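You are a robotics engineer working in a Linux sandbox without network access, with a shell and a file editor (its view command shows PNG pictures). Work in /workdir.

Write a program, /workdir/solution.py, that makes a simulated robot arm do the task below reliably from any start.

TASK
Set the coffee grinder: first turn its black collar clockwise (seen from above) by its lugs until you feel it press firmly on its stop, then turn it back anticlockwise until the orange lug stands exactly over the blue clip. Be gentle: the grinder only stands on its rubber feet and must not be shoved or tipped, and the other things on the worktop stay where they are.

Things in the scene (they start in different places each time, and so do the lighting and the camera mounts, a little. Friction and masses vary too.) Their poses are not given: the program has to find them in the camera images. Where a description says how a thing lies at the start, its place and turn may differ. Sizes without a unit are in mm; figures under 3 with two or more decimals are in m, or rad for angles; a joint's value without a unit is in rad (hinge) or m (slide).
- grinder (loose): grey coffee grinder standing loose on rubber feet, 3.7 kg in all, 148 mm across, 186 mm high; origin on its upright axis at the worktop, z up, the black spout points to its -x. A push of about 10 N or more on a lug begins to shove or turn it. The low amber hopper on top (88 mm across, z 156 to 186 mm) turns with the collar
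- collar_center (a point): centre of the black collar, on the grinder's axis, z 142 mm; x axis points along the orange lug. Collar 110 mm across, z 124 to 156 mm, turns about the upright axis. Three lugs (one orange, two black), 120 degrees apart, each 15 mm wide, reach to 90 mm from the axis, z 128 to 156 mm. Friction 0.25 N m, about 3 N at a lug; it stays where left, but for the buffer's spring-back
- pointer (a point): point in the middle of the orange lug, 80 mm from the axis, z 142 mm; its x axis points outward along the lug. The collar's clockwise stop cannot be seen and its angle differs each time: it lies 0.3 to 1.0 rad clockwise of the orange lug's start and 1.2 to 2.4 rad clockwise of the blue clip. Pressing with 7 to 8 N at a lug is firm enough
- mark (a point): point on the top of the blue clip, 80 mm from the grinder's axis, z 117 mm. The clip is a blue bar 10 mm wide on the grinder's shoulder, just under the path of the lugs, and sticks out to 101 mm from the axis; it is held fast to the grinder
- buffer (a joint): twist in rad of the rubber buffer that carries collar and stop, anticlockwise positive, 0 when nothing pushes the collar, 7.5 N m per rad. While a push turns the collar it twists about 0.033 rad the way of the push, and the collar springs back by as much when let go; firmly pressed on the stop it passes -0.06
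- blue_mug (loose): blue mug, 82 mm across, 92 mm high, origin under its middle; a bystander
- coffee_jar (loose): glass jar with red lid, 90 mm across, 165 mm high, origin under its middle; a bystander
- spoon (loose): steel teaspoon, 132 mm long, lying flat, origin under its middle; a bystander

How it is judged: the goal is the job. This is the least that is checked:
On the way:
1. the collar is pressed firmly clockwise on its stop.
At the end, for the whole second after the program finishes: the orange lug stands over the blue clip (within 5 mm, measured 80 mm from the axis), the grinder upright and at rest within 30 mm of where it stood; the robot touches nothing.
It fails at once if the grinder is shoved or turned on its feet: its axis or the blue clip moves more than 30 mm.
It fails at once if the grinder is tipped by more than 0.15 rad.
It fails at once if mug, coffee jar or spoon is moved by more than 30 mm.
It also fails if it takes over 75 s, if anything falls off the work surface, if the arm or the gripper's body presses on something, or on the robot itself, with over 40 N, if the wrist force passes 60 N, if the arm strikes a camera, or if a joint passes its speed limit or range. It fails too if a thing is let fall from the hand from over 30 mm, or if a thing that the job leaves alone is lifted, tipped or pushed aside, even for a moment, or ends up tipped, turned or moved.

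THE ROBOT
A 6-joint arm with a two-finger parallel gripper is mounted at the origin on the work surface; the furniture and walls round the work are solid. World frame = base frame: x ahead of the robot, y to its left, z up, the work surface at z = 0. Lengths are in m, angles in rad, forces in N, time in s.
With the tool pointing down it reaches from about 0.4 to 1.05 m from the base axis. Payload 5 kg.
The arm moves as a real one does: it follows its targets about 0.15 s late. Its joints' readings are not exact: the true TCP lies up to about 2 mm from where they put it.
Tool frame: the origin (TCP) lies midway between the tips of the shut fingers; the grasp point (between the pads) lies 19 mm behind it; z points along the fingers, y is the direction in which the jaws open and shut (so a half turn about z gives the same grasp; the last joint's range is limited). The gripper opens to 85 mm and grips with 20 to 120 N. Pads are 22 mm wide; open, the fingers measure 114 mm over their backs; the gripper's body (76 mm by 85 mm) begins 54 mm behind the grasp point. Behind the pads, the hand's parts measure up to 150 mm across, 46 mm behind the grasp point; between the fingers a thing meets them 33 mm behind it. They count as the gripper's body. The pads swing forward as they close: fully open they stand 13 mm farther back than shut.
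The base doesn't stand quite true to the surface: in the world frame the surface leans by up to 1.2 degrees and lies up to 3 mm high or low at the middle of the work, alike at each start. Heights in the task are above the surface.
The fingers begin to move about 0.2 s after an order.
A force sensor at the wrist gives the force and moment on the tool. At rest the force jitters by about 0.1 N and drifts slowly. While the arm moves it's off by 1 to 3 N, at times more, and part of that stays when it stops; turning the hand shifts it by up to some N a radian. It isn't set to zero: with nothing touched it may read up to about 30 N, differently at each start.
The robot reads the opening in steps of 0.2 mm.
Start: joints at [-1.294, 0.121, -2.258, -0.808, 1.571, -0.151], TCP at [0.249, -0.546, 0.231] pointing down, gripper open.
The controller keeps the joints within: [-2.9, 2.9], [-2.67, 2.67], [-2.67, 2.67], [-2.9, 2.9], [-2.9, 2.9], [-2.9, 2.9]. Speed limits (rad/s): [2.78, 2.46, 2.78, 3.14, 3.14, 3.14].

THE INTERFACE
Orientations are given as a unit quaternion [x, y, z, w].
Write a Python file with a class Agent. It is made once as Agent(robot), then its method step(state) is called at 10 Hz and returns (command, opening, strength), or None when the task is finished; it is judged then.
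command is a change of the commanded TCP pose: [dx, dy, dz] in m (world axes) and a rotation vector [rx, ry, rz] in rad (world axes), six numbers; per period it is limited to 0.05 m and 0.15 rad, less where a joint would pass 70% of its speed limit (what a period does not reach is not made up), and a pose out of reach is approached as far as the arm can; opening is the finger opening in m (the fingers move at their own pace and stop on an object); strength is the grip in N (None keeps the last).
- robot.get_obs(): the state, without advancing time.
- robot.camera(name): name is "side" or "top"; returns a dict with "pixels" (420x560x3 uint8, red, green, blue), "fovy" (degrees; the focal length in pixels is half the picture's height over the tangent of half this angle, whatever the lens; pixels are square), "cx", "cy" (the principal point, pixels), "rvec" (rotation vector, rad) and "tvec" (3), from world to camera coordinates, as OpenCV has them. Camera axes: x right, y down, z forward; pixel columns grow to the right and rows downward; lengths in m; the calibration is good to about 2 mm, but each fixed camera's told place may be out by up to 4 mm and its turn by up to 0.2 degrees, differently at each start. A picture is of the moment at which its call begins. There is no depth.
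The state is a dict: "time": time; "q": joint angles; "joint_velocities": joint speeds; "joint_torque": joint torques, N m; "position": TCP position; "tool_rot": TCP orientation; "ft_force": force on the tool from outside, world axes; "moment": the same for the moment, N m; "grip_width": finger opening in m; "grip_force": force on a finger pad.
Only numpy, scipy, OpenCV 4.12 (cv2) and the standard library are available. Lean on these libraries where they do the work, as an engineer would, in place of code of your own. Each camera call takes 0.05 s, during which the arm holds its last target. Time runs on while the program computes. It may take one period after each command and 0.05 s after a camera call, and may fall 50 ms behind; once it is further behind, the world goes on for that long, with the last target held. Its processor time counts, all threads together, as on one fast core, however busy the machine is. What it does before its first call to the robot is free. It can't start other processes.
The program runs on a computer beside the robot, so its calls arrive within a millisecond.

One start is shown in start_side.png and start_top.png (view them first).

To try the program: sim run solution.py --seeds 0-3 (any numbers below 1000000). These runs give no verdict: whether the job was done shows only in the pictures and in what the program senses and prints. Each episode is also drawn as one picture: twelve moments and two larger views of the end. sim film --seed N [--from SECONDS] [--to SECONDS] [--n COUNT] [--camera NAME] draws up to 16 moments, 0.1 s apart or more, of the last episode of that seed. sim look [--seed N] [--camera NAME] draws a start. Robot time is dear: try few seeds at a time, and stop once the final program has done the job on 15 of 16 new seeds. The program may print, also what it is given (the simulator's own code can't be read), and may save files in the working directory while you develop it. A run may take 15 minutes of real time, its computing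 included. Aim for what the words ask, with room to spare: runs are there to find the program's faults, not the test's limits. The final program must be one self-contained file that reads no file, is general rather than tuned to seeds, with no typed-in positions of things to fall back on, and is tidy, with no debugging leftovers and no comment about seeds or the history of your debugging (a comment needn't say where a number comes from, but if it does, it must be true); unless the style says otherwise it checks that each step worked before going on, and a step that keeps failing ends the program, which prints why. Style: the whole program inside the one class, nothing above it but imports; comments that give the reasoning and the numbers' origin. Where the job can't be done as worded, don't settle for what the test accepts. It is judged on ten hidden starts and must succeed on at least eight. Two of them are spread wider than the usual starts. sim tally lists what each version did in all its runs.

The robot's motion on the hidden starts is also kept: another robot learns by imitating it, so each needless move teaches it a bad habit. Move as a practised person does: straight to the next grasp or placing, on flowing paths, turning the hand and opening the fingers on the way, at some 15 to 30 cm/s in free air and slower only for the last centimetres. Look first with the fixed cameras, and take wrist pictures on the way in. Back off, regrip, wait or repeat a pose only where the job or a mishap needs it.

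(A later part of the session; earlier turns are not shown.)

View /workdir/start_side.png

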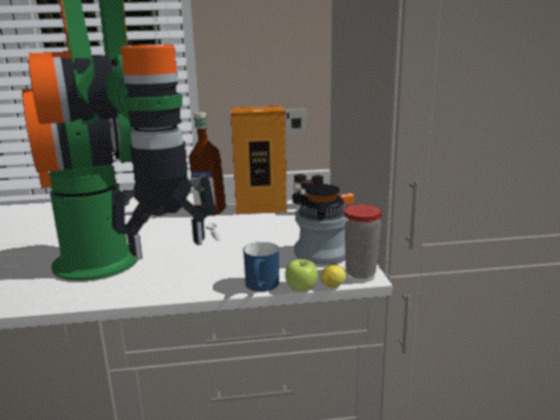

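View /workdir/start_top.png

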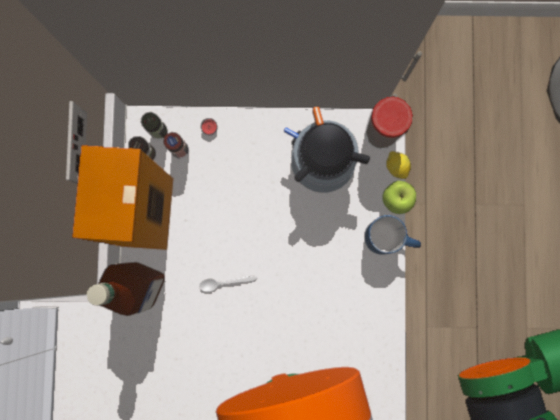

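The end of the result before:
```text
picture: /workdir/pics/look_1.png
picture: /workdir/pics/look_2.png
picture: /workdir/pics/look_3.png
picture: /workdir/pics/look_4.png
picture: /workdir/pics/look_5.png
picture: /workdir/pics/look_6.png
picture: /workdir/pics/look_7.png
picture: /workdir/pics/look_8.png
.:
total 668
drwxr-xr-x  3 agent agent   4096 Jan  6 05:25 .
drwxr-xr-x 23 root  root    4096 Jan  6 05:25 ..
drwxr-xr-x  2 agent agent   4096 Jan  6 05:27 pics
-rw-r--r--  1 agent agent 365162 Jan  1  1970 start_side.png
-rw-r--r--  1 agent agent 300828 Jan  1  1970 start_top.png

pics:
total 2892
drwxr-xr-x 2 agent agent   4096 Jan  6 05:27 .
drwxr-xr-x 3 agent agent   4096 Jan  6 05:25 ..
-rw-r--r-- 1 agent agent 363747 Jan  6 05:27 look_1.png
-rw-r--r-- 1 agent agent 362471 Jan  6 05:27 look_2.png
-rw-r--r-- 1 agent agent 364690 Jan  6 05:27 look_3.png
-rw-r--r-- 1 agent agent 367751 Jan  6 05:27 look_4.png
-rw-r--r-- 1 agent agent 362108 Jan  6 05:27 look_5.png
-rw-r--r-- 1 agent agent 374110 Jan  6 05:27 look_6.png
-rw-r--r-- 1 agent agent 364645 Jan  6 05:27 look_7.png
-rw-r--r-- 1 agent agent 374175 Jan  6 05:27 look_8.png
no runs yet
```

```bash
cd /workdir; mkdir -p data; cat > grab.py <<'E'
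import numpy as np, pickle, time, os
class Agent:
    def __init__(s, robot):
        s.r=robot
    def step(s, st):
        d={n:s.r.camera(n) for n in ("side","top")}
        d['top2']=s.r.camera('top')
        d['st']=st
        n=len(os.listdir('data'))
        pickle.dump(d,open('data/%03d.pkl'%n,'wb'))
        print(n,{k:{a:b for a,b in d[k].items() if a!='pixels'} for k in ('side','top')} if n<2 else '', st if n<1 else '')
        return None
E
sim run grab.py --seeds 0-1; ls data pics
```

View /workdir/pics/look_1.png

```text
seed 0: ran (1.45 s)
  peaks (forces smoothed over 0.04 s; joint_speed as a share of its limit): {'wrist_N': 0.03, 'joint_speed': 0.0}
  printed:
    1 {'side': {'fovy': 45.03421338045966, 'cx': 274.1471570740724, 'cy': 211.09985284416126, 'rvec': array([ 1.91954108, -0.11321701,  0.06965474]), 'tvec': array([-0.44755363,  0.12502881,  1.29274824])}, 'top': {'fovy': 37.05196167785137, 'cx': 281.68976874922436, 'cy': 215.65316391695367, 'rvec': array([ 2.17117191, -2.16049988,  0.148483  ]), 'tvec': array([0.02837363, 0.47790714, 1.36255131])}} 
seed 1: ran (1.45 s)
  peaks (forces smoothed over 0.04 s; joint_speed as a share of its limit): {'wrist_N': 0.03, 'joint_speed': 0.0}
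  printed:
    0 {'side': {'fovy': 45.03421338045966, 'cx': 274.1471570740724, 'cy': 211.09985284416126, 'rvec': array([ 1.95382223, -0.09204279,  0.0672156 ]), 'tvec': array([-0.45049097,  0.09922273,  1.30329344])}, 'top': {'fovy': 37.05196167785137, 'cx': 281.68976874922436, 'cy': 215.65316391695367, 'rvec': array([ 2.16105581, -2.20148743,  0.12831833]), 'tvec': array([0.01860454, 0.44557251, 1.37098044])}} {'time': 0.0, 'q': array([-1.29409767,  0.12128533, -2.25866219, -0.80825864,  1.57080405,
           -0.15109397]), 'joint_velocities': array([-2.32974027e-04,  4.43691606e-04, -1.91098268e-03, -2.40161755e-05,
            2.16612975e-03,  1.66305690e-03]), 'joint_torque': array([-7.05894148e-03, -4.13771990e+01,  3.12689926e+01, -9.93904765e+00,
            4.14677473e-03,  1.26653490e-02]), 'position': array([ 0.24881502, -0.54560431,  0.2308028 ]), 'tool_rot': array([ 8.41089494e-01, -5.40895798e-01, -3.32193711e-04, -2.98036951e-04]), 'ft_force': array([ 0.90845789, -5.82271128, -2.63717453]), 'moment': array([0.01822989, 0.00426455, 0.00419796]), 'grip_force': 0.0, 'grip_width': 0.08534399999999999}
2 run
data:
000.pkl
001.pkl

pics:
look_1.png
look_2.png
look_3.png
look_4.png
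look_5.png
look_6.png
look_7.png
look_8.png
```

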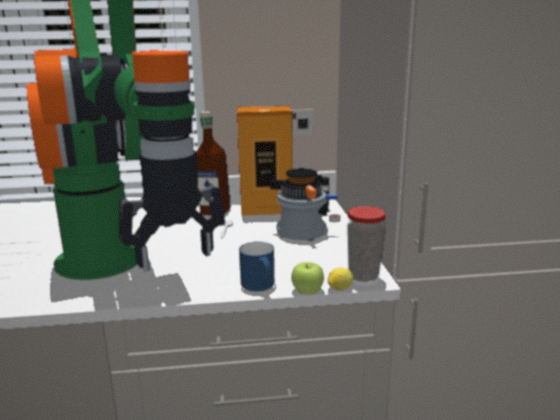

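```bash
cd /workdir; mv data/001.pkl data/s0.pkl; mv data/000.pkl data/s1.pkl; cat > grab.py <<'E'
import pickle
class Agent:
    def __init__(s, robot):
        s.r=robot
    def step(s, st):
        d={n:s.r.camera(n) for n in ("side","top")}
        d['top2']=s.r.camera('top')
        d['st']=st
        pickle.dump(d,open('data/new.pkl','wb'))
        return None
E
for s in $(seq 2 15); do sim run grab.py --seeds $s | head -1; mv data/new.pkl data/s$s.pkl; done
cat > mont.py <<'E'
import pickle,cv2,numpy as np
for cam in ('top','side'):
    ims=[]
    for s in range(16):
        d=pickle.load(open(f'data/s{s}.pkl','rb'))
        im=d[cam]['pixels'][:,:,::-1].copy()
        im=im[40:320,130:450] if cam=='top' else im[80:320,170:430]
        im=cv2.resize(im,None,fx=1.5,fy=1.5,interpolation=cv2.INTER_CUBIC)
        cv2.putText(im,str(s),(5,20),0,.7,(0,255,0),2)
        ims.append(im)
    cv2.imwrite(f'm_{cam}.png',np.vstack([np.hstack(ims[i:i+4]) for i in range(0,16,4)]))
E
python3 mont.py
```

View /workdir/m_top.png

View /workdir/m_side.png

```text
seed 2: ran (1.45 s)
seed 3: ran (1.45 s)
seed 4: ran (1.45 s)
seed 5: ran (1.45 s)
seed 6: ran (1.45 s)
seed 7: ran (1.45 s)
seed 8: ran (1.45 s)
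seed 9: ran (1.45 s)
seed 10: ran (1.45 s)
seed 11: ran (1.45 s)
seed 12: ran (1.45 s)
seed 13: ran (1.45 s)
seed 14: ran (1.45 s)
seed 15: ran (1.45 s)
```

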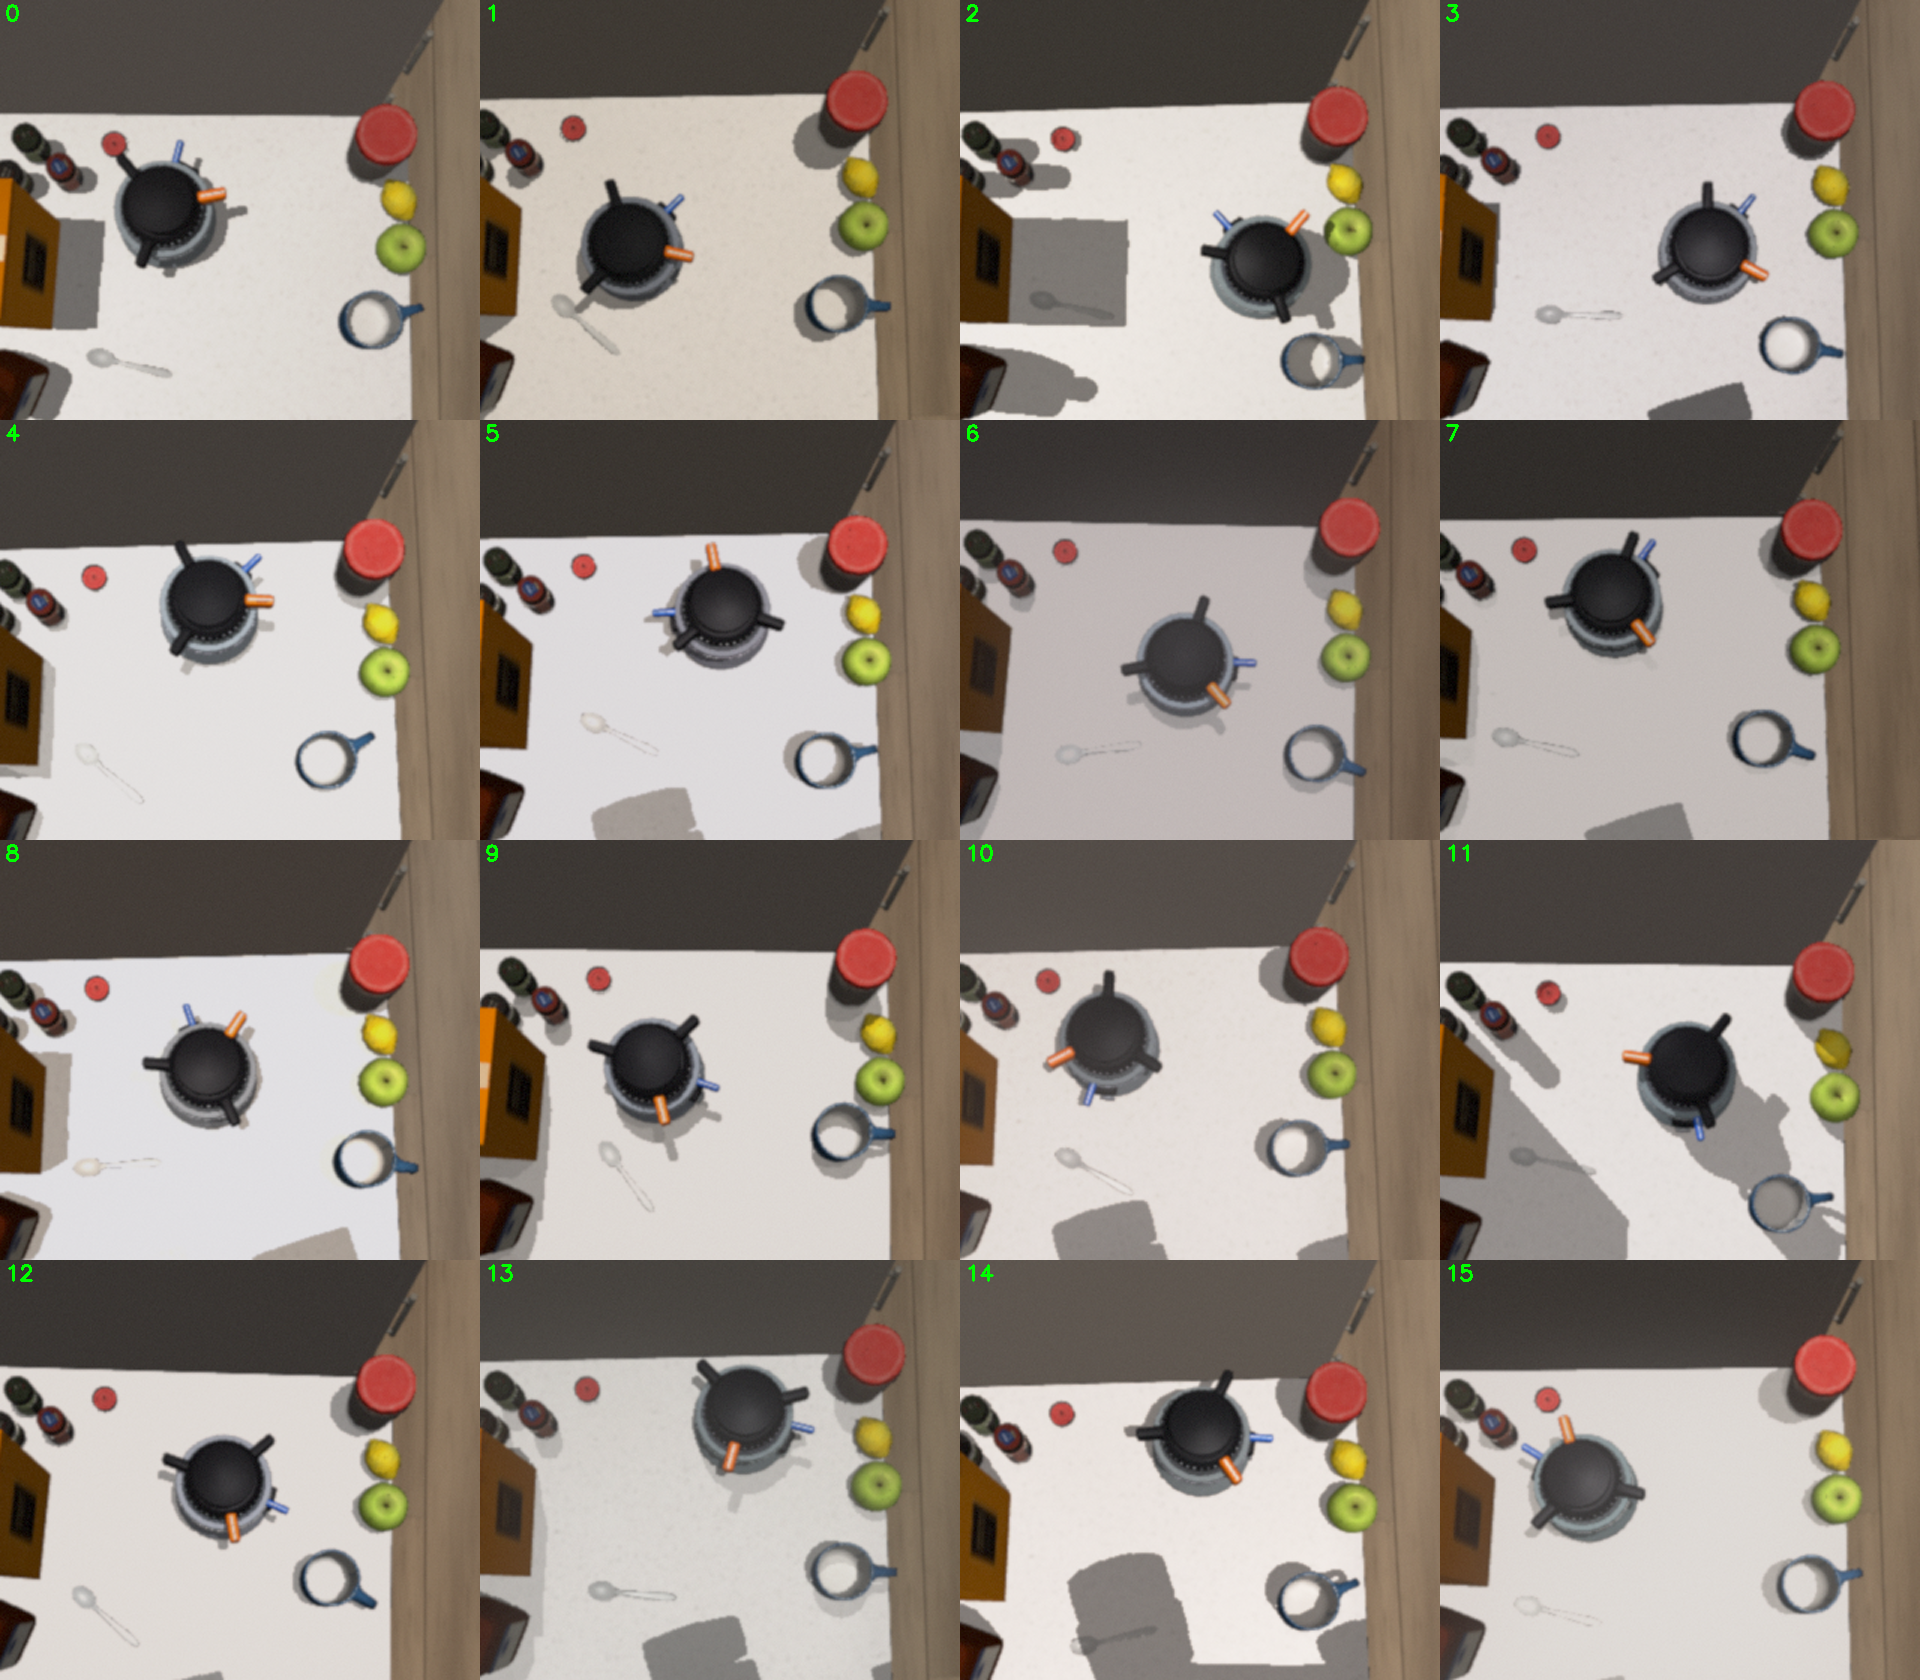

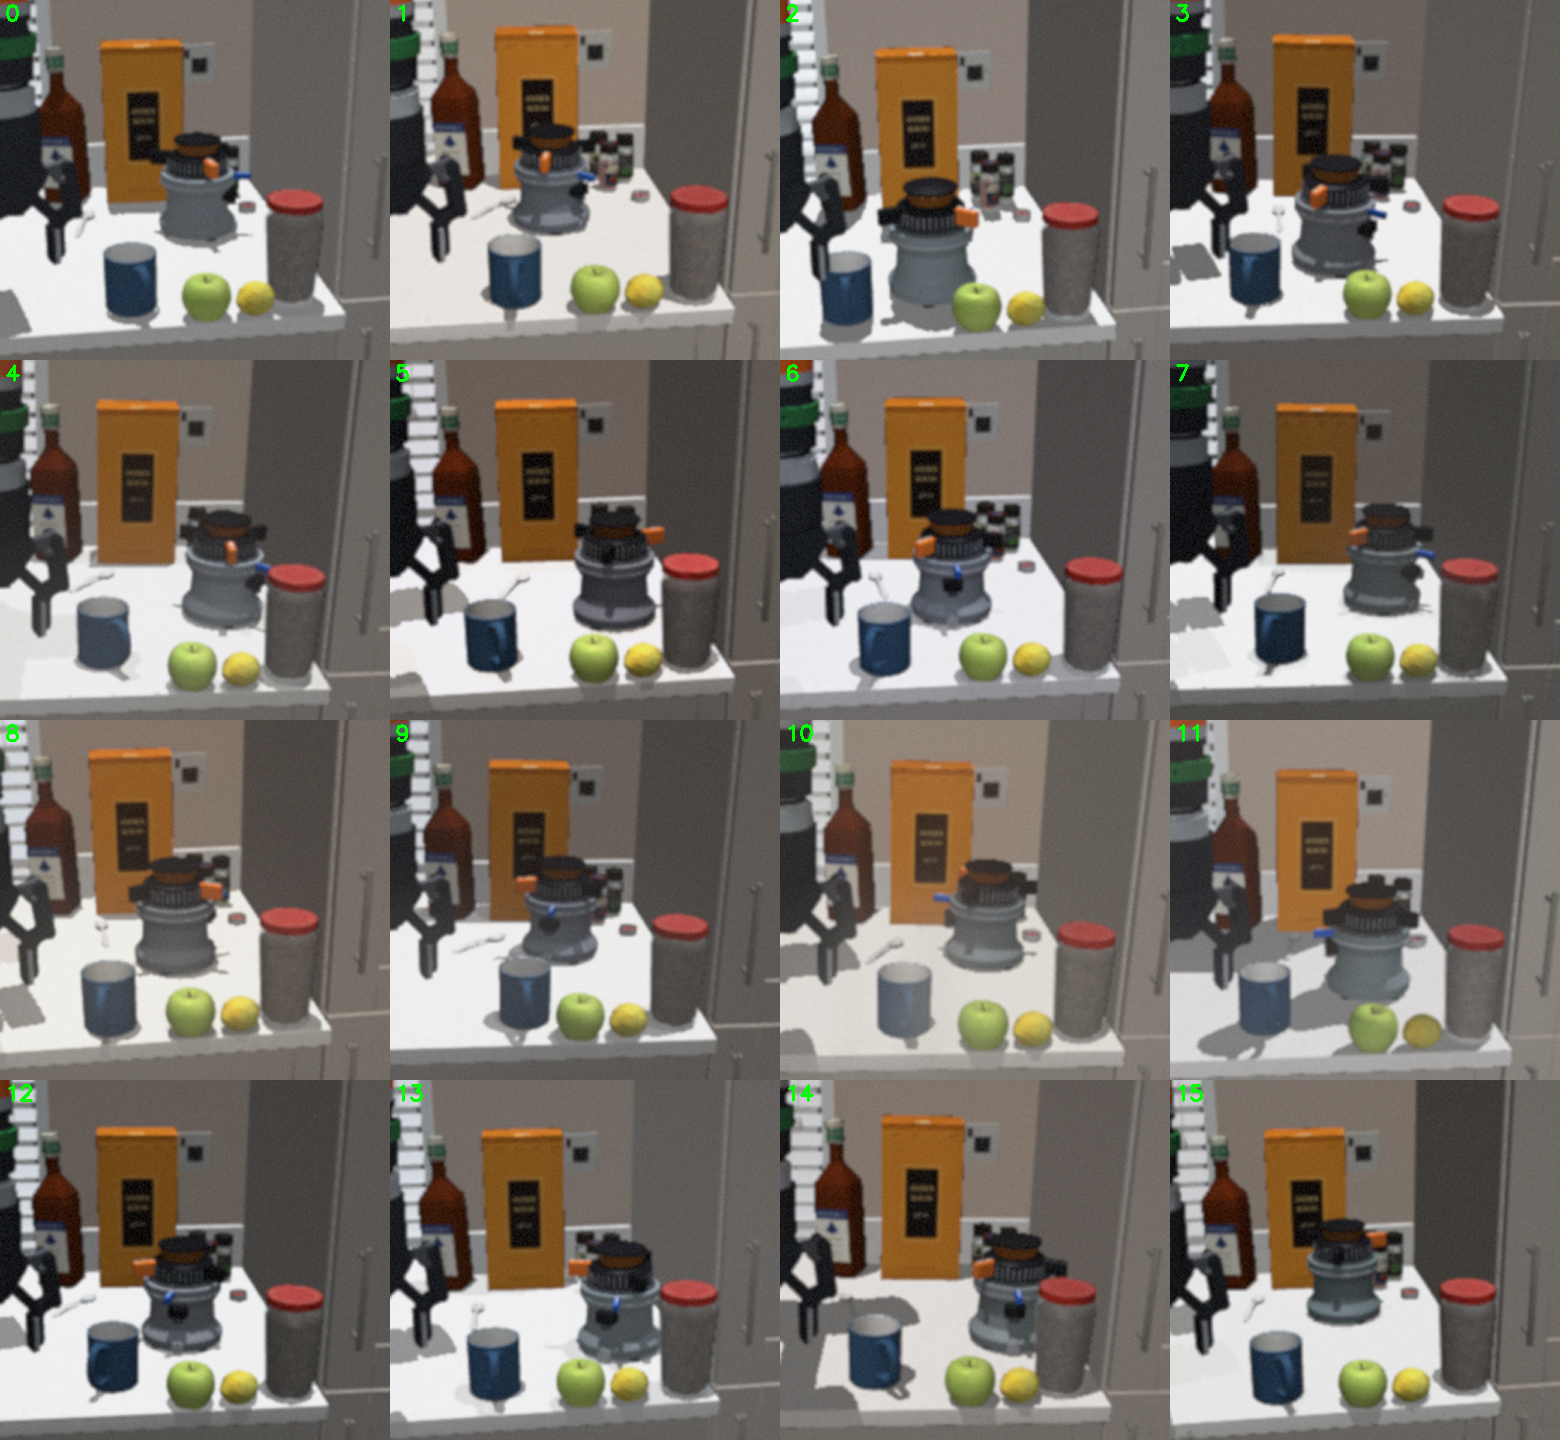

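```bash
cd /workdir; cat > z.py <<'E'
import pickle,cv2,numpy as np
def cam(c):
    R=cv2.Rodrigues(c['rvec'])[0]; f=210/np.tan(np.radians(c['fovy'])/2)
    return R,c['tvec'],f,-R.T@c['tvec']
def back(c,u,v,z):
    R,t,f,C=cam(c); d=R.T@np.array([(u-c['cx'])/f,(v-c['cy'])/f,1]); return C+d*(z-C[2])/d[2]
def proj(c,P):
    R,t,f,C=cam(c); q=np.asarray(P)@R.T+t; return np.stack([q[...,0]/q[...,2]*f+c['cx'],q[...,1]/q[...,2]*f+c['cy']],-1)
cen={0:(162,200),1:(148,243),2:(305,260),3:(270,243),4:(211,172),5:(241,182),6:(225,238),7:(172,172),8:(209,224),9:(171,220),10:(146,192),11:(249,224),12:(223,213),13:(266,147),14:(243,165),15:(140,216)}
if __name__=='__main__':
  ims=[]
  for s in range(16):
    d=pickle.load(open(f'data/s{s}.pkl','rb'))
    c=d['top']; u,v=cen[s][0]/1.5+130,cen[s][1]/1.5+40
    p=back(c,u,v,.186)
    print(s,cam(c)[3].round(3),cam(d['side'])[3].round(3),p.round(3), np.abs(c['pixels'].astype(float)-d['top2']['pixels']).std().round(2))
    if s in(0,4,7,11,13,6):
      ims.append(cv2.resize(c['pixels'][int(v)-55:int(v)+55,int(u)-55:int(u)+55,::-1],None,fx=5,fy=5,interpolation=cv2.INTER_CUBIC))
  cv2.imwrite('z.png',np.vstack([np.hstack(ims[:3]),np.hstack(ims[3:])]))
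  d=pickle.load(open(f'data/s0.pkl','rb'));c=d['top']
  for u,v in((0,113),(350,116),(410,400)): print(back(c,u/1.5+130,v/1.5+40,0))
  print('jar',back(c,386/1.5+130,133/1.5+40,.165))
  ims=[]
  for s in (2,3,6,12,13,5):
    d=pickle.load(open(f'data/s{s}.pkl','rb'))
    c=d['top']; p=back(c,cen[s][0]/1.5+130,cen[s][1]/1.5+40,.186); p[2]=.11
    c=d['side'];u,v=proj(c,p)
    ims.append(cv2.resize(c['pixels'][int(v)-55:int(v)+55,int(u)-55:int(u)+55,::-1],None,fx=5,fy=5,interpolation=cv2.INTER_CUBIC))
  cv2.imwrite('z2.png',np.vstack([np.hstack(ims[:3]),np.hstack(ims[3:])]))
E
python3 z.py
```

View /workdir/z.png

View /workdir/z2.png

```text
0 [0.309 0.052 1.41 ] [ 0.316 -1.214  0.559] [0.543 0.12  0.186] 1.26
1 [0.311 0.04  1.407] [ 0.333 -1.209  0.583] [0.459 0.117 0.186] 1.33
2 [0.295 0.034 1.434] [ 0.338 -1.215  0.577] [ 0.444 -0.084  0.186] 1.33
3 [0.311 0.033 1.429] [ 0.316 -1.218  0.574] [ 0.468 -0.036  0.186] 1.31
4 [0.313 0.039 1.405] [ 0.322 -1.207  0.583] [0.587 0.029 0.186] 1.27
5 [0.287 0.04  1.434] [ 0.346 -1.219  0.568] [ 0.559 -0.003  0.186] 1.33
6 [0.295 0.02  1.434] [ 0.319 -1.221  0.582] [0.473 0.015 0.186] 1.34
7 [0.313 0.05  1.403] [ 0.318 -1.234  0.553] [0.559 0.071 0.186] 1.42
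8 [0.286 0.047 1.423] [ 0.345 -1.205  0.575] [0.505 0.035 0.186] 1.3
9 [0.283 0.034 1.43 ] [ 0.335 -1.234  0.568] [0.506 0.111 0.186] 1.32
10 [0.299 0.037 1.437] [ 0.331 -1.196  0.558] [0.543 0.108 0.186] 1.27
11 [0.289 0.038 1.404] [ 0.321 -1.217  0.562] [ 0.513 -0.005  0.186] 1.27
12 [0.292 0.032 1.436] [ 0.339 -1.227  0.578] [0.516 0.021 0.186] 1.32
13 [0.311 0.025 1.412] [ 0.343 -1.232  0.563] [ 0.589 -0.029  0.186] 1.3
14 [0.287 0.033 1.404] [ 0.349 -1.2    0.564] [ 0.59  -0.     0.186] 1.23
15 [0.289 0.024 1.403] [ 0.349 -1.232  0.577] [0.508 0.14  0.186] 1.25
[0.71196938 0.3805768  0.        ]
[ 0.711777  -0.1578868  0.       ]
[ 0.27806493 -0.24228936  0.        ]
jar [ 0.64128653 -0.18217972  0.165     ]
```

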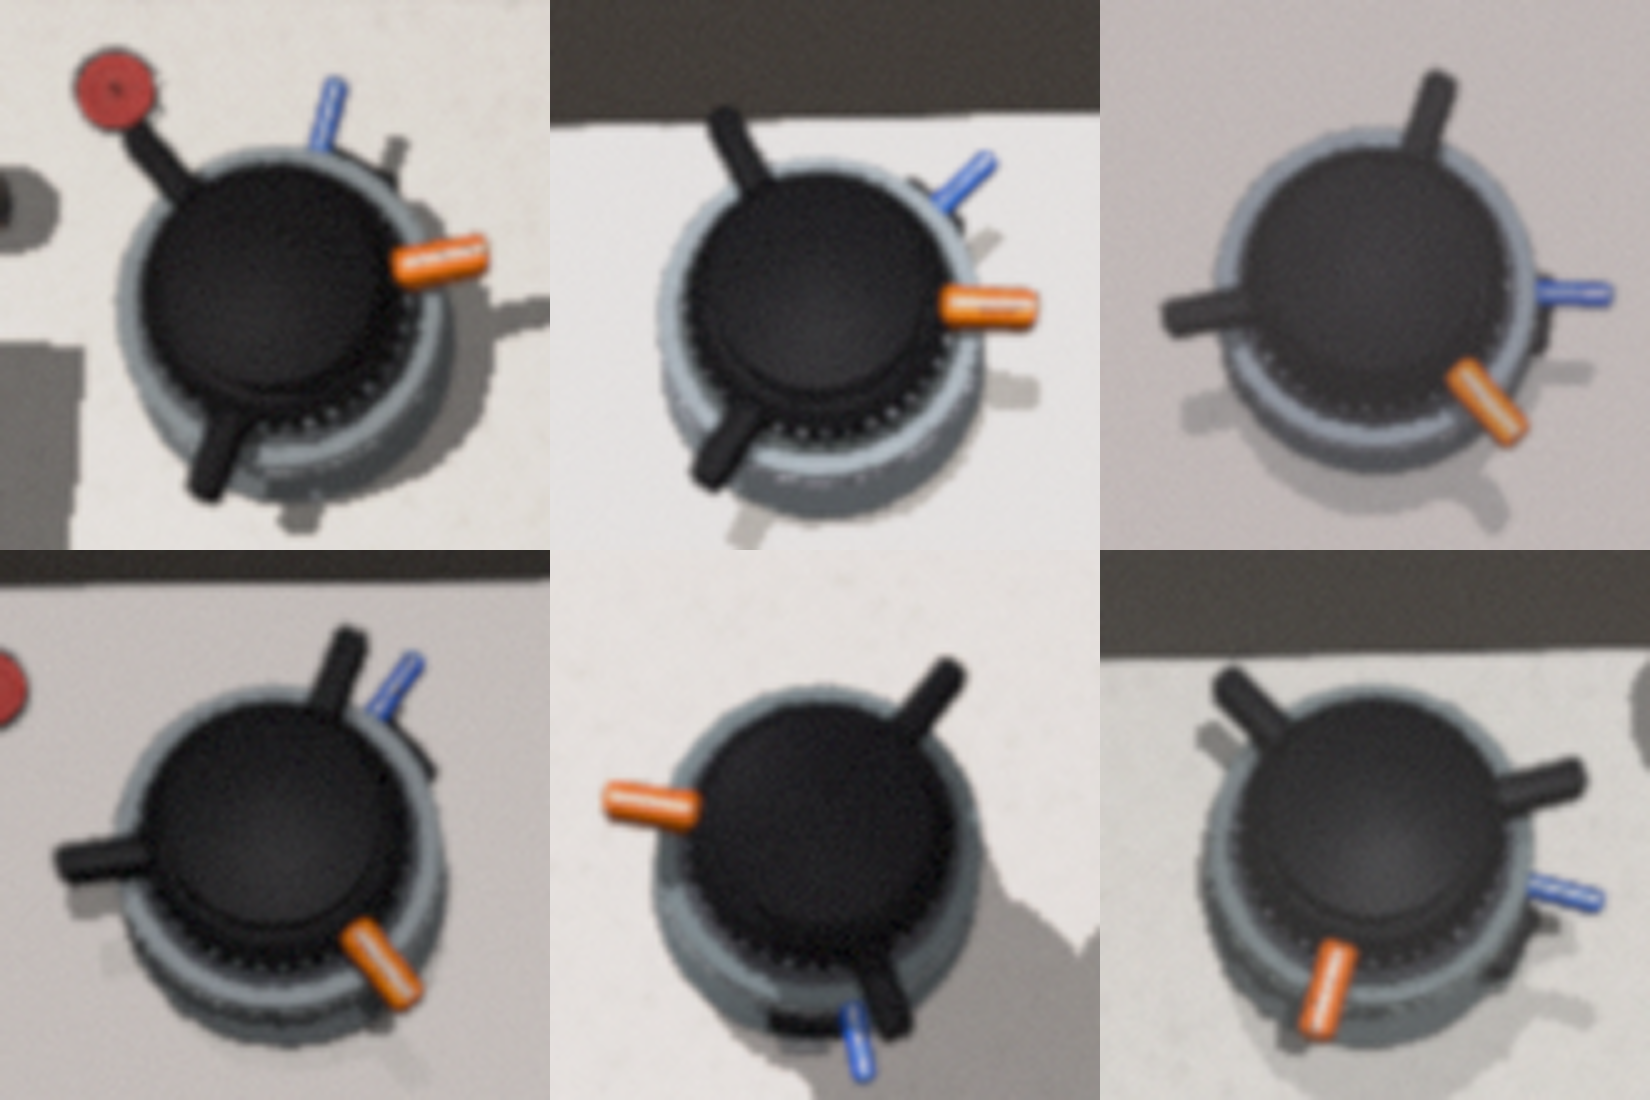

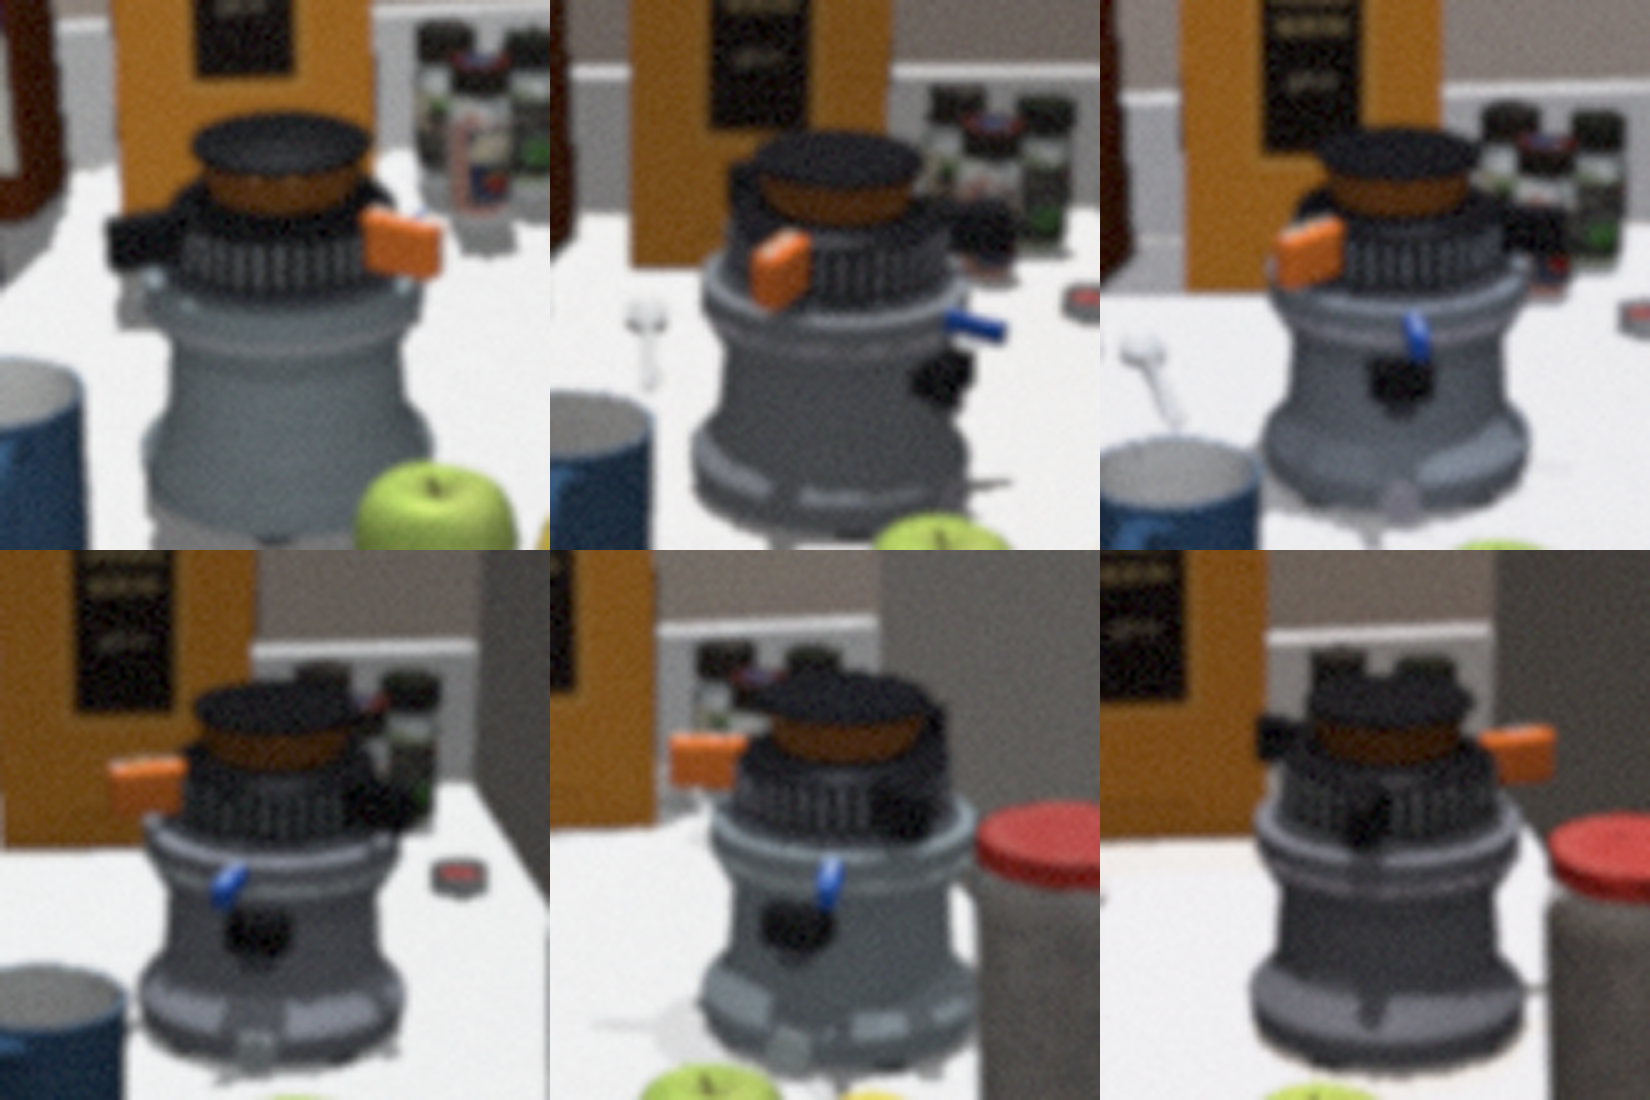

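```bash
cd /workdir; cat > probe.py <<'E'
import pickle, numpy as np
from scipy.spatial.transform import Rotation as Ro
class Agent:
    def __init__(s, robot):
        s.r=robot; s.g=None; s.log=[]; s.im=[]
    def go(s,p,yaw,T):
        n=int(T*10); p0=s.p.copy(); y0=s.y
        for i in range(1,n+1):
            u=i/n; u=u*u*(3-2*u)
            q=p0+(np.array(p)-p0)*u; y=y0+(yaw-y0)*u
            c=np.r_[q-s.p,0,0,y-s.y]; s.p=q; s.y=y
            yield c
        for i in range(4): yield np.zeros(6)
        s.im.append((s.st,s.r.camera('top'),s.r.camera('side')))
    def run(s):
        s.p=s.st['position'].copy(); s.y=-1.143
        yield from s.go([.30,-.36,.23],-1.0,1.2)
        yield from s.go([.20,-.30,.14],-1.0,1.2)
        yield from s.go([.32,-.3,.23],-.5,1.2)
        yield from s.go([.40,0.015,.21],0,2)
        yield from s.go([.473,0.09,.21],-1.57,2)
        yield from s.go([.55,0.015,.21],0,2)
        yield from s.go([.473,-0.06,.21],1.57,2)
    def step(s, st):
        s.st=st
        if s.g is None: s.g=s.run()
        c=next(s.g,None)
        s.log.append((st,s.p.copy(),s.y))
        if c is None:
            pickle.dump((s.log,s.im),open('probe.pkl','wb')); return None
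        return c,0.036,60
E
sim run probe.py --seeds 6; cat > p2.py <<'E'
import pickle,cv2,numpy as np
np.set_printoptions(precision=3,suppress=True,linewidth=200)
log,im=pickle.load(open('probe.pkl','rb'))
for st,p,y in log[::2]: print('%.2f'%st['time'],p,st['position'],st['q'],st['ft_force'],st['moment'],round(st['grip_width'],4))
cv2.imwrite('z.png',np.vstack([np.hstack([i[k]['pixels'][:,60:500,::-1] for i in im[3:]]) for k in (1,2)]))
E
python3 p2.py
```

View /workdir/z.png

```text
seed 6: ran (16.4 s)
  peaks (forces smoothed over 0.04 s; joint_speed as a share of its limit): {'wrist_N': 1.84, 'joint_speed': 0.41}
seed 6 drawn, picture: /workdir/pics/film_17_6.png
1 run
0.00 [ 0.25  -0.542  0.231] [ 0.249 -0.546  0.231] [-1.294  0.121 -2.259 -0.808  1.571 -0.151] [-3.186  8.126  0.904] [ 0.248  0.121 -0.251] 0.0853
0.20 [ 0.257 -0.517  0.231] [ 0.249 -0.544  0.231] [-1.292  0.118 -2.262 -0.809  1.571 -0.151] [-4.098  7.662  1.062] [ 0.213  0.143 -0.256] 0.0853
0.40 [ 0.268 -0.476  0.231] [ 0.255 -0.523  0.23 ] [-1.273  0.084 -2.304 -0.814  1.571 -0.147] [-3.166  7.23   0.797] [ 0.211  0.131 -0.257] 0.059
0.60 [ 0.281 -0.43   0.23 ] [ 0.266 -0.485  0.231] [-1.233  0.014 -2.376 -0.819  1.571 -0.137] [-2.323  8.508  1.354] [ 0.224  0.132 -0.246] 0.036
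0.80 [ 0.292 -0.389  0.23 ] [ 0.278 -0.44   0.232] [-1.181 -0.068 -2.455 -0.818  1.571 -0.12 ] [-4.897  7.493  2.115] [ 0.25   0.131 -0.262] 0.036
1.00 [ 0.299 -0.364  0.23 ] [ 0.29  -0.398  0.232] [-1.126 -0.148 -2.522 -0.807  1.571 -0.097] [-3.243  9.372  1.479] [ 0.259  0.126 -0.268] 0.036
1.20 [ 0.3  -0.36  0.23] [ 0.298 -0.369  0.232] [-1.083 -0.203 -2.564 -0.794  1.571 -0.078] [-2.437  9.005  1.894] [ 0.292  0.128 -0.271] 0.036
1.40 [ 0.3  -0.36  0.23] [ 0.3   -0.362  0.231] [-1.071 -0.215 -2.573 -0.789  1.571 -0.071] [-3.448  8.123  1.083] [ 0.254  0.134 -0.274] 0.036
1.60 [ 0.298 -0.359  0.228] [ 0.3   -0.361  0.23 ] [-1.071 -0.212 -2.573 -0.789  1.571 -0.07 ] [-3.673  7.952  1.31 ] [ 0.241  0.136 -0.276] 0.036
1.90 [ 0.284 -0.351  0.216] [ 0.299 -0.359  0.229] [-1.072 -0.215 -2.579 -0.792  1.571 -0.071] [-3.379  8.036  0.909] [ 0.235  0.109 -0.276] 0.036
2.10 [ 0.262 -0.337  0.196] [ 0.288 -0.353  0.219] [-1.086 -0.222 -2.618 -0.827  1.571 -0.087] [-3.706  8.461  1.23 ] [ 0.237  0.113 -0.281] 0.036
2.30 [ 0.238 -0.323  0.174] [ 0.27  -0.344  0.203] [-1.112 -0.223 -2.67  -0.868  1.571 -0.112] [-3.78   9.81   0.845] [ 0.286  0.156 -0.281] 0.036
2.50 [ 0.216 -0.309  0.154] [ 0.26  -0.349  0.193] [-1.137 -0.193 -2.671 -0.881  1.567 -0.136] [-2.655  7.004  1.795] [ 0.225  0.118 -0.274] 0.036
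2.70 [ 0.202 -0.301  0.142] [ 0.251 -0.353  0.181] [-1.16  -0.157 -2.671 -0.894  1.564 -0.159] [-3.435  8.938  0.783] [ 0.207  0.127 -0.282] 0.036
2.90 [ 0.2  -0.3   0.14] [ 0.244 -0.356  0.174] [-1.176 -0.134 -2.671 -0.906  1.561 -0.175] [-3.929  8.013  0.257] [ 0.189  0.121 -0.281] 0.036
3.10 [ 0.2  -0.3   0.14] [ 0.242 -0.357  0.172] [-1.181 -0.127 -2.671 -0.91   1.56  -0.18 ] [-3.155  8.57   1.095] [ 0.2    0.103 -0.28 ] 0.036
3.30 [ 0.202 -0.3    0.142] [ 0.242 -0.357  0.172] [-1.181 -0.127 -2.671 -0.91   1.56  -0.181] [-3.18   8.285  1.056] [ 0.202  0.107 -0.287] 0.036
3.60 [ 0.219 -0.3    0.154] [ 0.242 -0.356  0.172] [-1.179 -0.128 -2.67  -0.904  1.56  -0.185] [-3.796  8.174  0.816] [ 0.195  0.134 -0.28 ] 0.036
3.80 [ 0.245 -0.3    0.174] [ 0.256 -0.356  0.182] [-1.149 -0.145 -2.642 -0.859  1.558 -0.211] [-3.875  8.906  1.085] [ 0.188  0.123 -0.291] 0.036
4.00 [ 0.275 -0.3    0.196] [ 0.281 -0.357  0.202] [-1.097 -0.17  -2.588 -0.787  1.555 -0.26 ] [-3.992  8.707  1.088] [ 0.197  0.115 -0.304] 0.036
4.20 [ 0.301 -0.3    0.216] [ 0.31  -0.358  0.224] [-1.039 -0.182 -2.522 -0.71   1.551 -0.322] [-2.883  8.947  0.886] [ 0.197  0.097 -0.315] 0.036
4.40 [ 0.318 -0.3    0.228] [ 0.338 -0.358  0.246] [-0.988 -0.183 -2.455 -0.646  1.547 -0.384] [-2.757 10.096  0.601] [ 0.196  0.082 -0.322] 0.036
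4.60 [ 0.32 -0.3   0.23] [ 0.356 -0.357  0.259] [-0.955 -0.176 -2.409 -0.606  1.545 -0.428] [-3.765  7.57   1.627] [ 0.195  0.081 -0.339] 0.036
4.80 [ 0.32 -0.3   0.23] [ 0.361 -0.357  0.261] [-0.947 -0.172 -2.396 -0.593  1.544 -0.443] [-3.534  8.04   1.137] [ 0.19   0.093 -0.333] 0.036
5.00 [ 0.321 -0.298  0.23 ] [ 0.36  -0.357  0.261] [-0.947 -0.172 -2.396 -0.592  1.544 -0.444] [-3.785  8.277  0.804] [ 0.194  0.102 -0.334] 0.036
5.30 [ 0.325 -0.281  0.229] [ 0.362 -0.356  0.262] [-0.943 -0.173 -2.395 -0.591  1.544 -0.445] [-3.828  8.007  0.454] [ 0.171  0.106 -0.33 ] 0.036
5.50 [ 0.333 -0.251  0.227] [ 0.366 -0.342  0.261] [-0.921 -0.191 -2.411 -0.59   1.544 -0.445] [-2.942  7.438  2.184] [ 0.163  0.115 -0.327] 0.036
5.70 [ 0.343 -0.211  0.224] [ 0.372 -0.314  0.259] [-0.874 -0.228 -2.443 -0.586  1.544 -0.442] [-4.687  8.767  1.874] [ 0.183  0.113 -0.332] 0.036
5.90 [ 0.354 -0.166  0.221] [ 0.382 -0.277  0.257] [-0.806 -0.271 -2.48  -0.579  1.544 -0.433] [-3.61   8.49   1.078] [ 0.178  0.094 -0.329] 0.036
6.10 [ 0.366 -0.119  0.219] [ 0.393 -0.233  0.255] [-0.72  -0.314 -2.515 -0.572  1.544 -0.417] [-6.1    7.375  2.436] [ 0.182  0.106 -0.327] 0.036
6.30 [ 0.377 -0.074  0.216] [ 0.405 -0.187  0.252] [-0.622 -0.346 -2.543 -0.568  1.545 -0.393] [-4.241  7.863  1.429] [ 0.196  0.093 -0.327] 0.036
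6.50 [ 0.388 -0.034  0.213] [ 0.416 -0.141  0.249] [-0.52  -0.361 -2.559 -0.568  1.547 -0.364] [-4.478  8.809  0.613] [ 0.2    0.091 -0.318] 0.036
6.70 [ 0.395 -0.004  0.211] [ 0.426 -0.1    0.247] [-0.425 -0.361 -2.566 -0.575  1.549 -0.335] [-4.517  9.476 -0.376] [ 0.21   0.085 -0.312] 0.036
6.90 [0.399 0.013 0.21 ] [ 0.434 -0.067  0.244] [-0.349 -0.349 -2.566 -0.585  1.55  -0.311] [-4.136  6.69   1.199] [ 0.214  0.084 -0.306] 0.036
7.10 [0.4   0.015 0.21 ] [ 0.439 -0.047  0.241] [-0.303 -0.335 -2.564 -0.594  1.552 -0.295] [-4.67   8.889  1.335] [ 0.221  0.086 -0.307] 0.036
7.30 [0.4   0.015 0.21 ] [ 0.441 -0.043  0.242] [-0.292 -0.329 -2.56  -0.597  1.553 -0.291] [-4.184  8.008  1.411] [ 0.194  0.091 -0.308] 0.036
7.50 [0.401 0.016 0.21 ] [ 0.441 -0.043  0.242] [-0.292 -0.329 -2.56  -0.597  1.553 -0.29 ] [-4.3    7.836  0.913] [ 0.19   0.1   -0.308] 0.036
7.80 [0.404 0.02  0.21 ] [ 0.442 -0.042  0.242] [-0.29  -0.328 -2.559 -0.598  1.554 -0.278] [-4.373  7.78   1.218] [ 0.192  0.105 -0.306] 0.036
8.00 [0.411 0.027 0.21 ] [ 0.445 -0.038  0.242] [-0.283 -0.319 -2.552 -0.6    1.559 -0.204] [-3.898  7.61   0.308] [ 0.184  0.102 -0.305] 0.036
8.20 [0.421 0.036 0.21 ] [ 0.451 -0.032  0.242] [-0.27  -0.3   -2.54  -0.605  1.568 -0.058] [-4.251  7.499  1.023] [ 0.189  0.11  -0.327] 0.036
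8.40 [0.431 0.047 0.21 ] [ 0.46  -0.023  0.242] [-0.253 -0.275 -2.525 -0.616  1.581  0.144] [-4.205  8.752  0.338] [ 0.189  0.108 -0.332] 0.036
8.60 [0.442 0.058 0.21 ] [ 0.47  -0.013  0.242] [-0.233 -0.246 -2.509 -0.633  1.596  0.382] [-4.91   8.413  1.179] [ 0.19   0.104 -0.322] 0.036
8.80 [0.452 0.069 0.21 ] [ 0.481 -0.002  0.242] [-0.211 -0.215 -2.494 -0.657  1.61   0.635] [-2.945  8.03   0.411] [ 0.193  0.104 -0.299] 0.036
9.00 [0.462 0.078 0.21 ] [0.491 0.009 0.242] [-0.19  -0.185 -2.481 -0.686  1.622  0.883] [-2.619  8.929  2.294] [ 0.193  0.108 -0.271] 0.036
9.20 [0.469 0.085 0.21 ] [0.501 0.019 0.242] [-0.171 -0.157 -2.471 -0.715  1.629  1.105] [-2.937  7.137  2.803] [ 0.193  0.099 -0.219] 0.036
9.40 [0.472 0.089 0.21 ] [0.508 0.027 0.242] [-0.155 -0.135 -2.462 -0.739  1.633  1.282] [-1.933  7.913  0.502] [ 0.199  0.104 -0.189] 0.036
9.60 [0.473 0.09  0.21 ] [0.513 0.032 0.241] [-0.144 -0.12  -2.457 -0.754  1.635  1.391] [-3.046  7.984  1.256] [ 0.207  0.102 -0.158] 0.036
9.80 [0.473 0.09  0.21 ] [0.514 0.033 0.242] [-0.142 -0.117 -2.455 -0.759  1.636  1.424] [-2.773  7.73   1.287] [ 0.205  0.108 -0.152] 0.036
10.00 [0.474 0.089 0.21 ] [0.514 0.033 0.242] [-0.142 -0.117 -2.455 -0.759  1.636  1.428] [-3.168  7.96   0.829] [ 0.204  0.104 -0.149] 0.036
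10.30 [0.478 0.085 0.21 ] [0.515 0.033 0.242] [-0.142 -0.117 -2.454 -0.759  1.636  1.418] [-2.956  7.574  0.868] [ 0.209  0.125 -0.15 ] 0.036
10.50 [0.485 0.078 0.21 ] [0.518 0.03  0.243] [-0.146 -0.109 -2.443 -0.752  1.636  1.345] [-3.35   9.173  1.227] [ 0.21   0.124 -0.17 ] 0.036
10.70 [0.495 0.069 0.21 ] [0.525 0.024 0.243] [-0.155 -0.092 -2.42  -0.737  1.634  1.202] [-1.697  6.308  0.427] [ 0.211  0.128 -0.199] 0.036
10.90 [0.506 0.058 0.21 ] [0.534 0.015 0.243] [-0.167 -0.068 -2.389 -0.719  1.628  1.005] [-2.972  7.081  2.766] [ 0.199  0.118 -0.236] 0.036
11.10 [0.517 0.047 0.21 ] [0.545 0.005 0.243] [-0.179 -0.039 -2.353 -0.699  1.619  0.775] [-4.711  8.368  1.614] [ 0.199  0.114 -0.299] 0.036
11.30 [0.528 0.036 0.21 ] [ 0.556 -0.006  0.243] [-0.19  -0.009 -2.315 -0.682  1.607  0.532] [-4.347  7.434  0.831] [ 0.194  0.11  -0.317] 0.036
11.50 [0.538 0.027 0.21 ] [ 0.568 -0.017  0.242] [-0.199  0.021 -2.28  -0.67   1.593  0.296] [-3.581  8.212  1.787] [ 0.193  0.101 -0.334] 0.036
11.70 [0.545 0.02  0.21 ] [ 0.578 -0.027  0.242] [-0.207  0.047 -2.25  -0.663  1.579  0.086] [-1.798  7.954  0.844] [ 0.192  0.097 -0.339] 0.036
11.90 [0.549 0.016 0.21 ] [ 0.586 -0.035  0.242] [-0.213  0.067 -2.228 -0.661  1.569 -0.08 ] [-4.509  7.447  1.841] [ 0.191  0.095 -0.333] 0.036
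12.10 [0.55  0.015 0.21 ] [ 0.59  -0.039  0.242] [-0.216  0.08  -2.215 -0.661  1.562 -0.183] [-4.364  7.813  1.481] [ 0.19   0.088 -0.317] 0.036
12.30 [0.55  0.015 0.21 ] [ 0.591 -0.041  0.242] [-0.218  0.083 -2.212 -0.661  1.559 -0.214] [-3.929  8.002  1.328] [ 0.191  0.104 -0.308] 0.036
12.50 [0.549 0.014 0.21 ] [ 0.591 -0.042  0.242] [-0.218  0.083 -2.212 -0.661  1.558 -0.217] [-4.196  8.096  1.245] [ 0.193  0.106 -0.311] 0.036
12.80 [0.545 0.01  0.21 ] [ 0.591 -0.042  0.242] [-0.219  0.083 -2.212 -0.661  1.557 -0.229] [-5.016  8.213  1.021] [ 0.205  0.089 -0.306] 0.036
13.00 [0.538 0.003 0.21 ] [ 0.589 -0.046  0.242] [-0.224  0.078 -2.218 -0.663  1.553 -0.302] [-4.612  7.299  0.585] [ 0.208  0.08  -0.295] 0.036
13.20 [ 0.528 -0.006  0.21 ] [ 0.582 -0.052  0.242] [-0.234  0.064 -2.236 -0.67   1.544 -0.445] [-3.967  9.242  0.321] [ 0.201  0.081 -0.273] 0.036
13.40 [ 0.517 -0.017  0.21 ] [ 0.573 -0.061  0.242] [-0.248  0.046 -2.261 -0.684  1.533 -0.645] [-4.394  7.521  0.116] [ 0.209  0.082 -0.24 ] 0.036
13.60 [ 0.506 -0.028  0.21 ] [ 0.562 -0.071  0.242] [-0.266  0.024 -2.293 -0.704  1.522 -0.88 ] [-4.285  9.366  0.105] [ 0.206  0.086 -0.196] 0.036
13.80 [ 0.495 -0.039  0.21 ] [ 0.551 -0.083  0.242] [-0.287  0.001 -2.328 -0.73   1.513 -1.134] [-3.073  7.023  1.973] [ 0.207  0.084 -0.122] 0.036
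14.00 [ 0.485 -0.048  0.21 ] [ 0.539 -0.093  0.242] [-0.31  -0.021 -2.363 -0.758  1.507 -1.384] [-5.87   8.306 -0.425] [ 0.206  0.086 -0.049] 0.036
14.20 [ 0.478 -0.055  0.21 ] [ 0.529 -0.103  0.242] [-0.333 -0.041 -2.394 -0.785  1.506 -1.609] [-3.927  7.487  2.498] [0.212 0.085 0.012] 0.036
14.40 [ 0.474 -0.059  0.21 ] [ 0.521 -0.111  0.242] [-0.352 -0.056 -2.419 -0.805  1.506 -1.789] [-5.684  6.771  0.862] [0.209 0.088 0.058] 0.036
14.60 [ 0.473 -0.06   0.21 ] [ 0.516 -0.116  0.242] [-0.365 -0.065 -2.434 -0.818  1.507 -1.901] [-3.896  6.695  0.791] [0.219 0.09  0.083] 0.036
14.80 [ 0.473 -0.06   0.21 ] [ 0.515 -0.117  0.242] [-0.368 -0.068 -2.438 -0.822  1.508 -1.934] [-4.118  6.996  1.049] [0.216 0.078 0.097] 0.036
15.00 [ 0.473 -0.06   0.21 ] [ 0.515 -0.117  0.242] [-0.368 -0.068 -2.439 -0.823  1.509 -1.938] [-4.377  7.004  1.369] [0.219 0.085 0.1  ] 0.036
```

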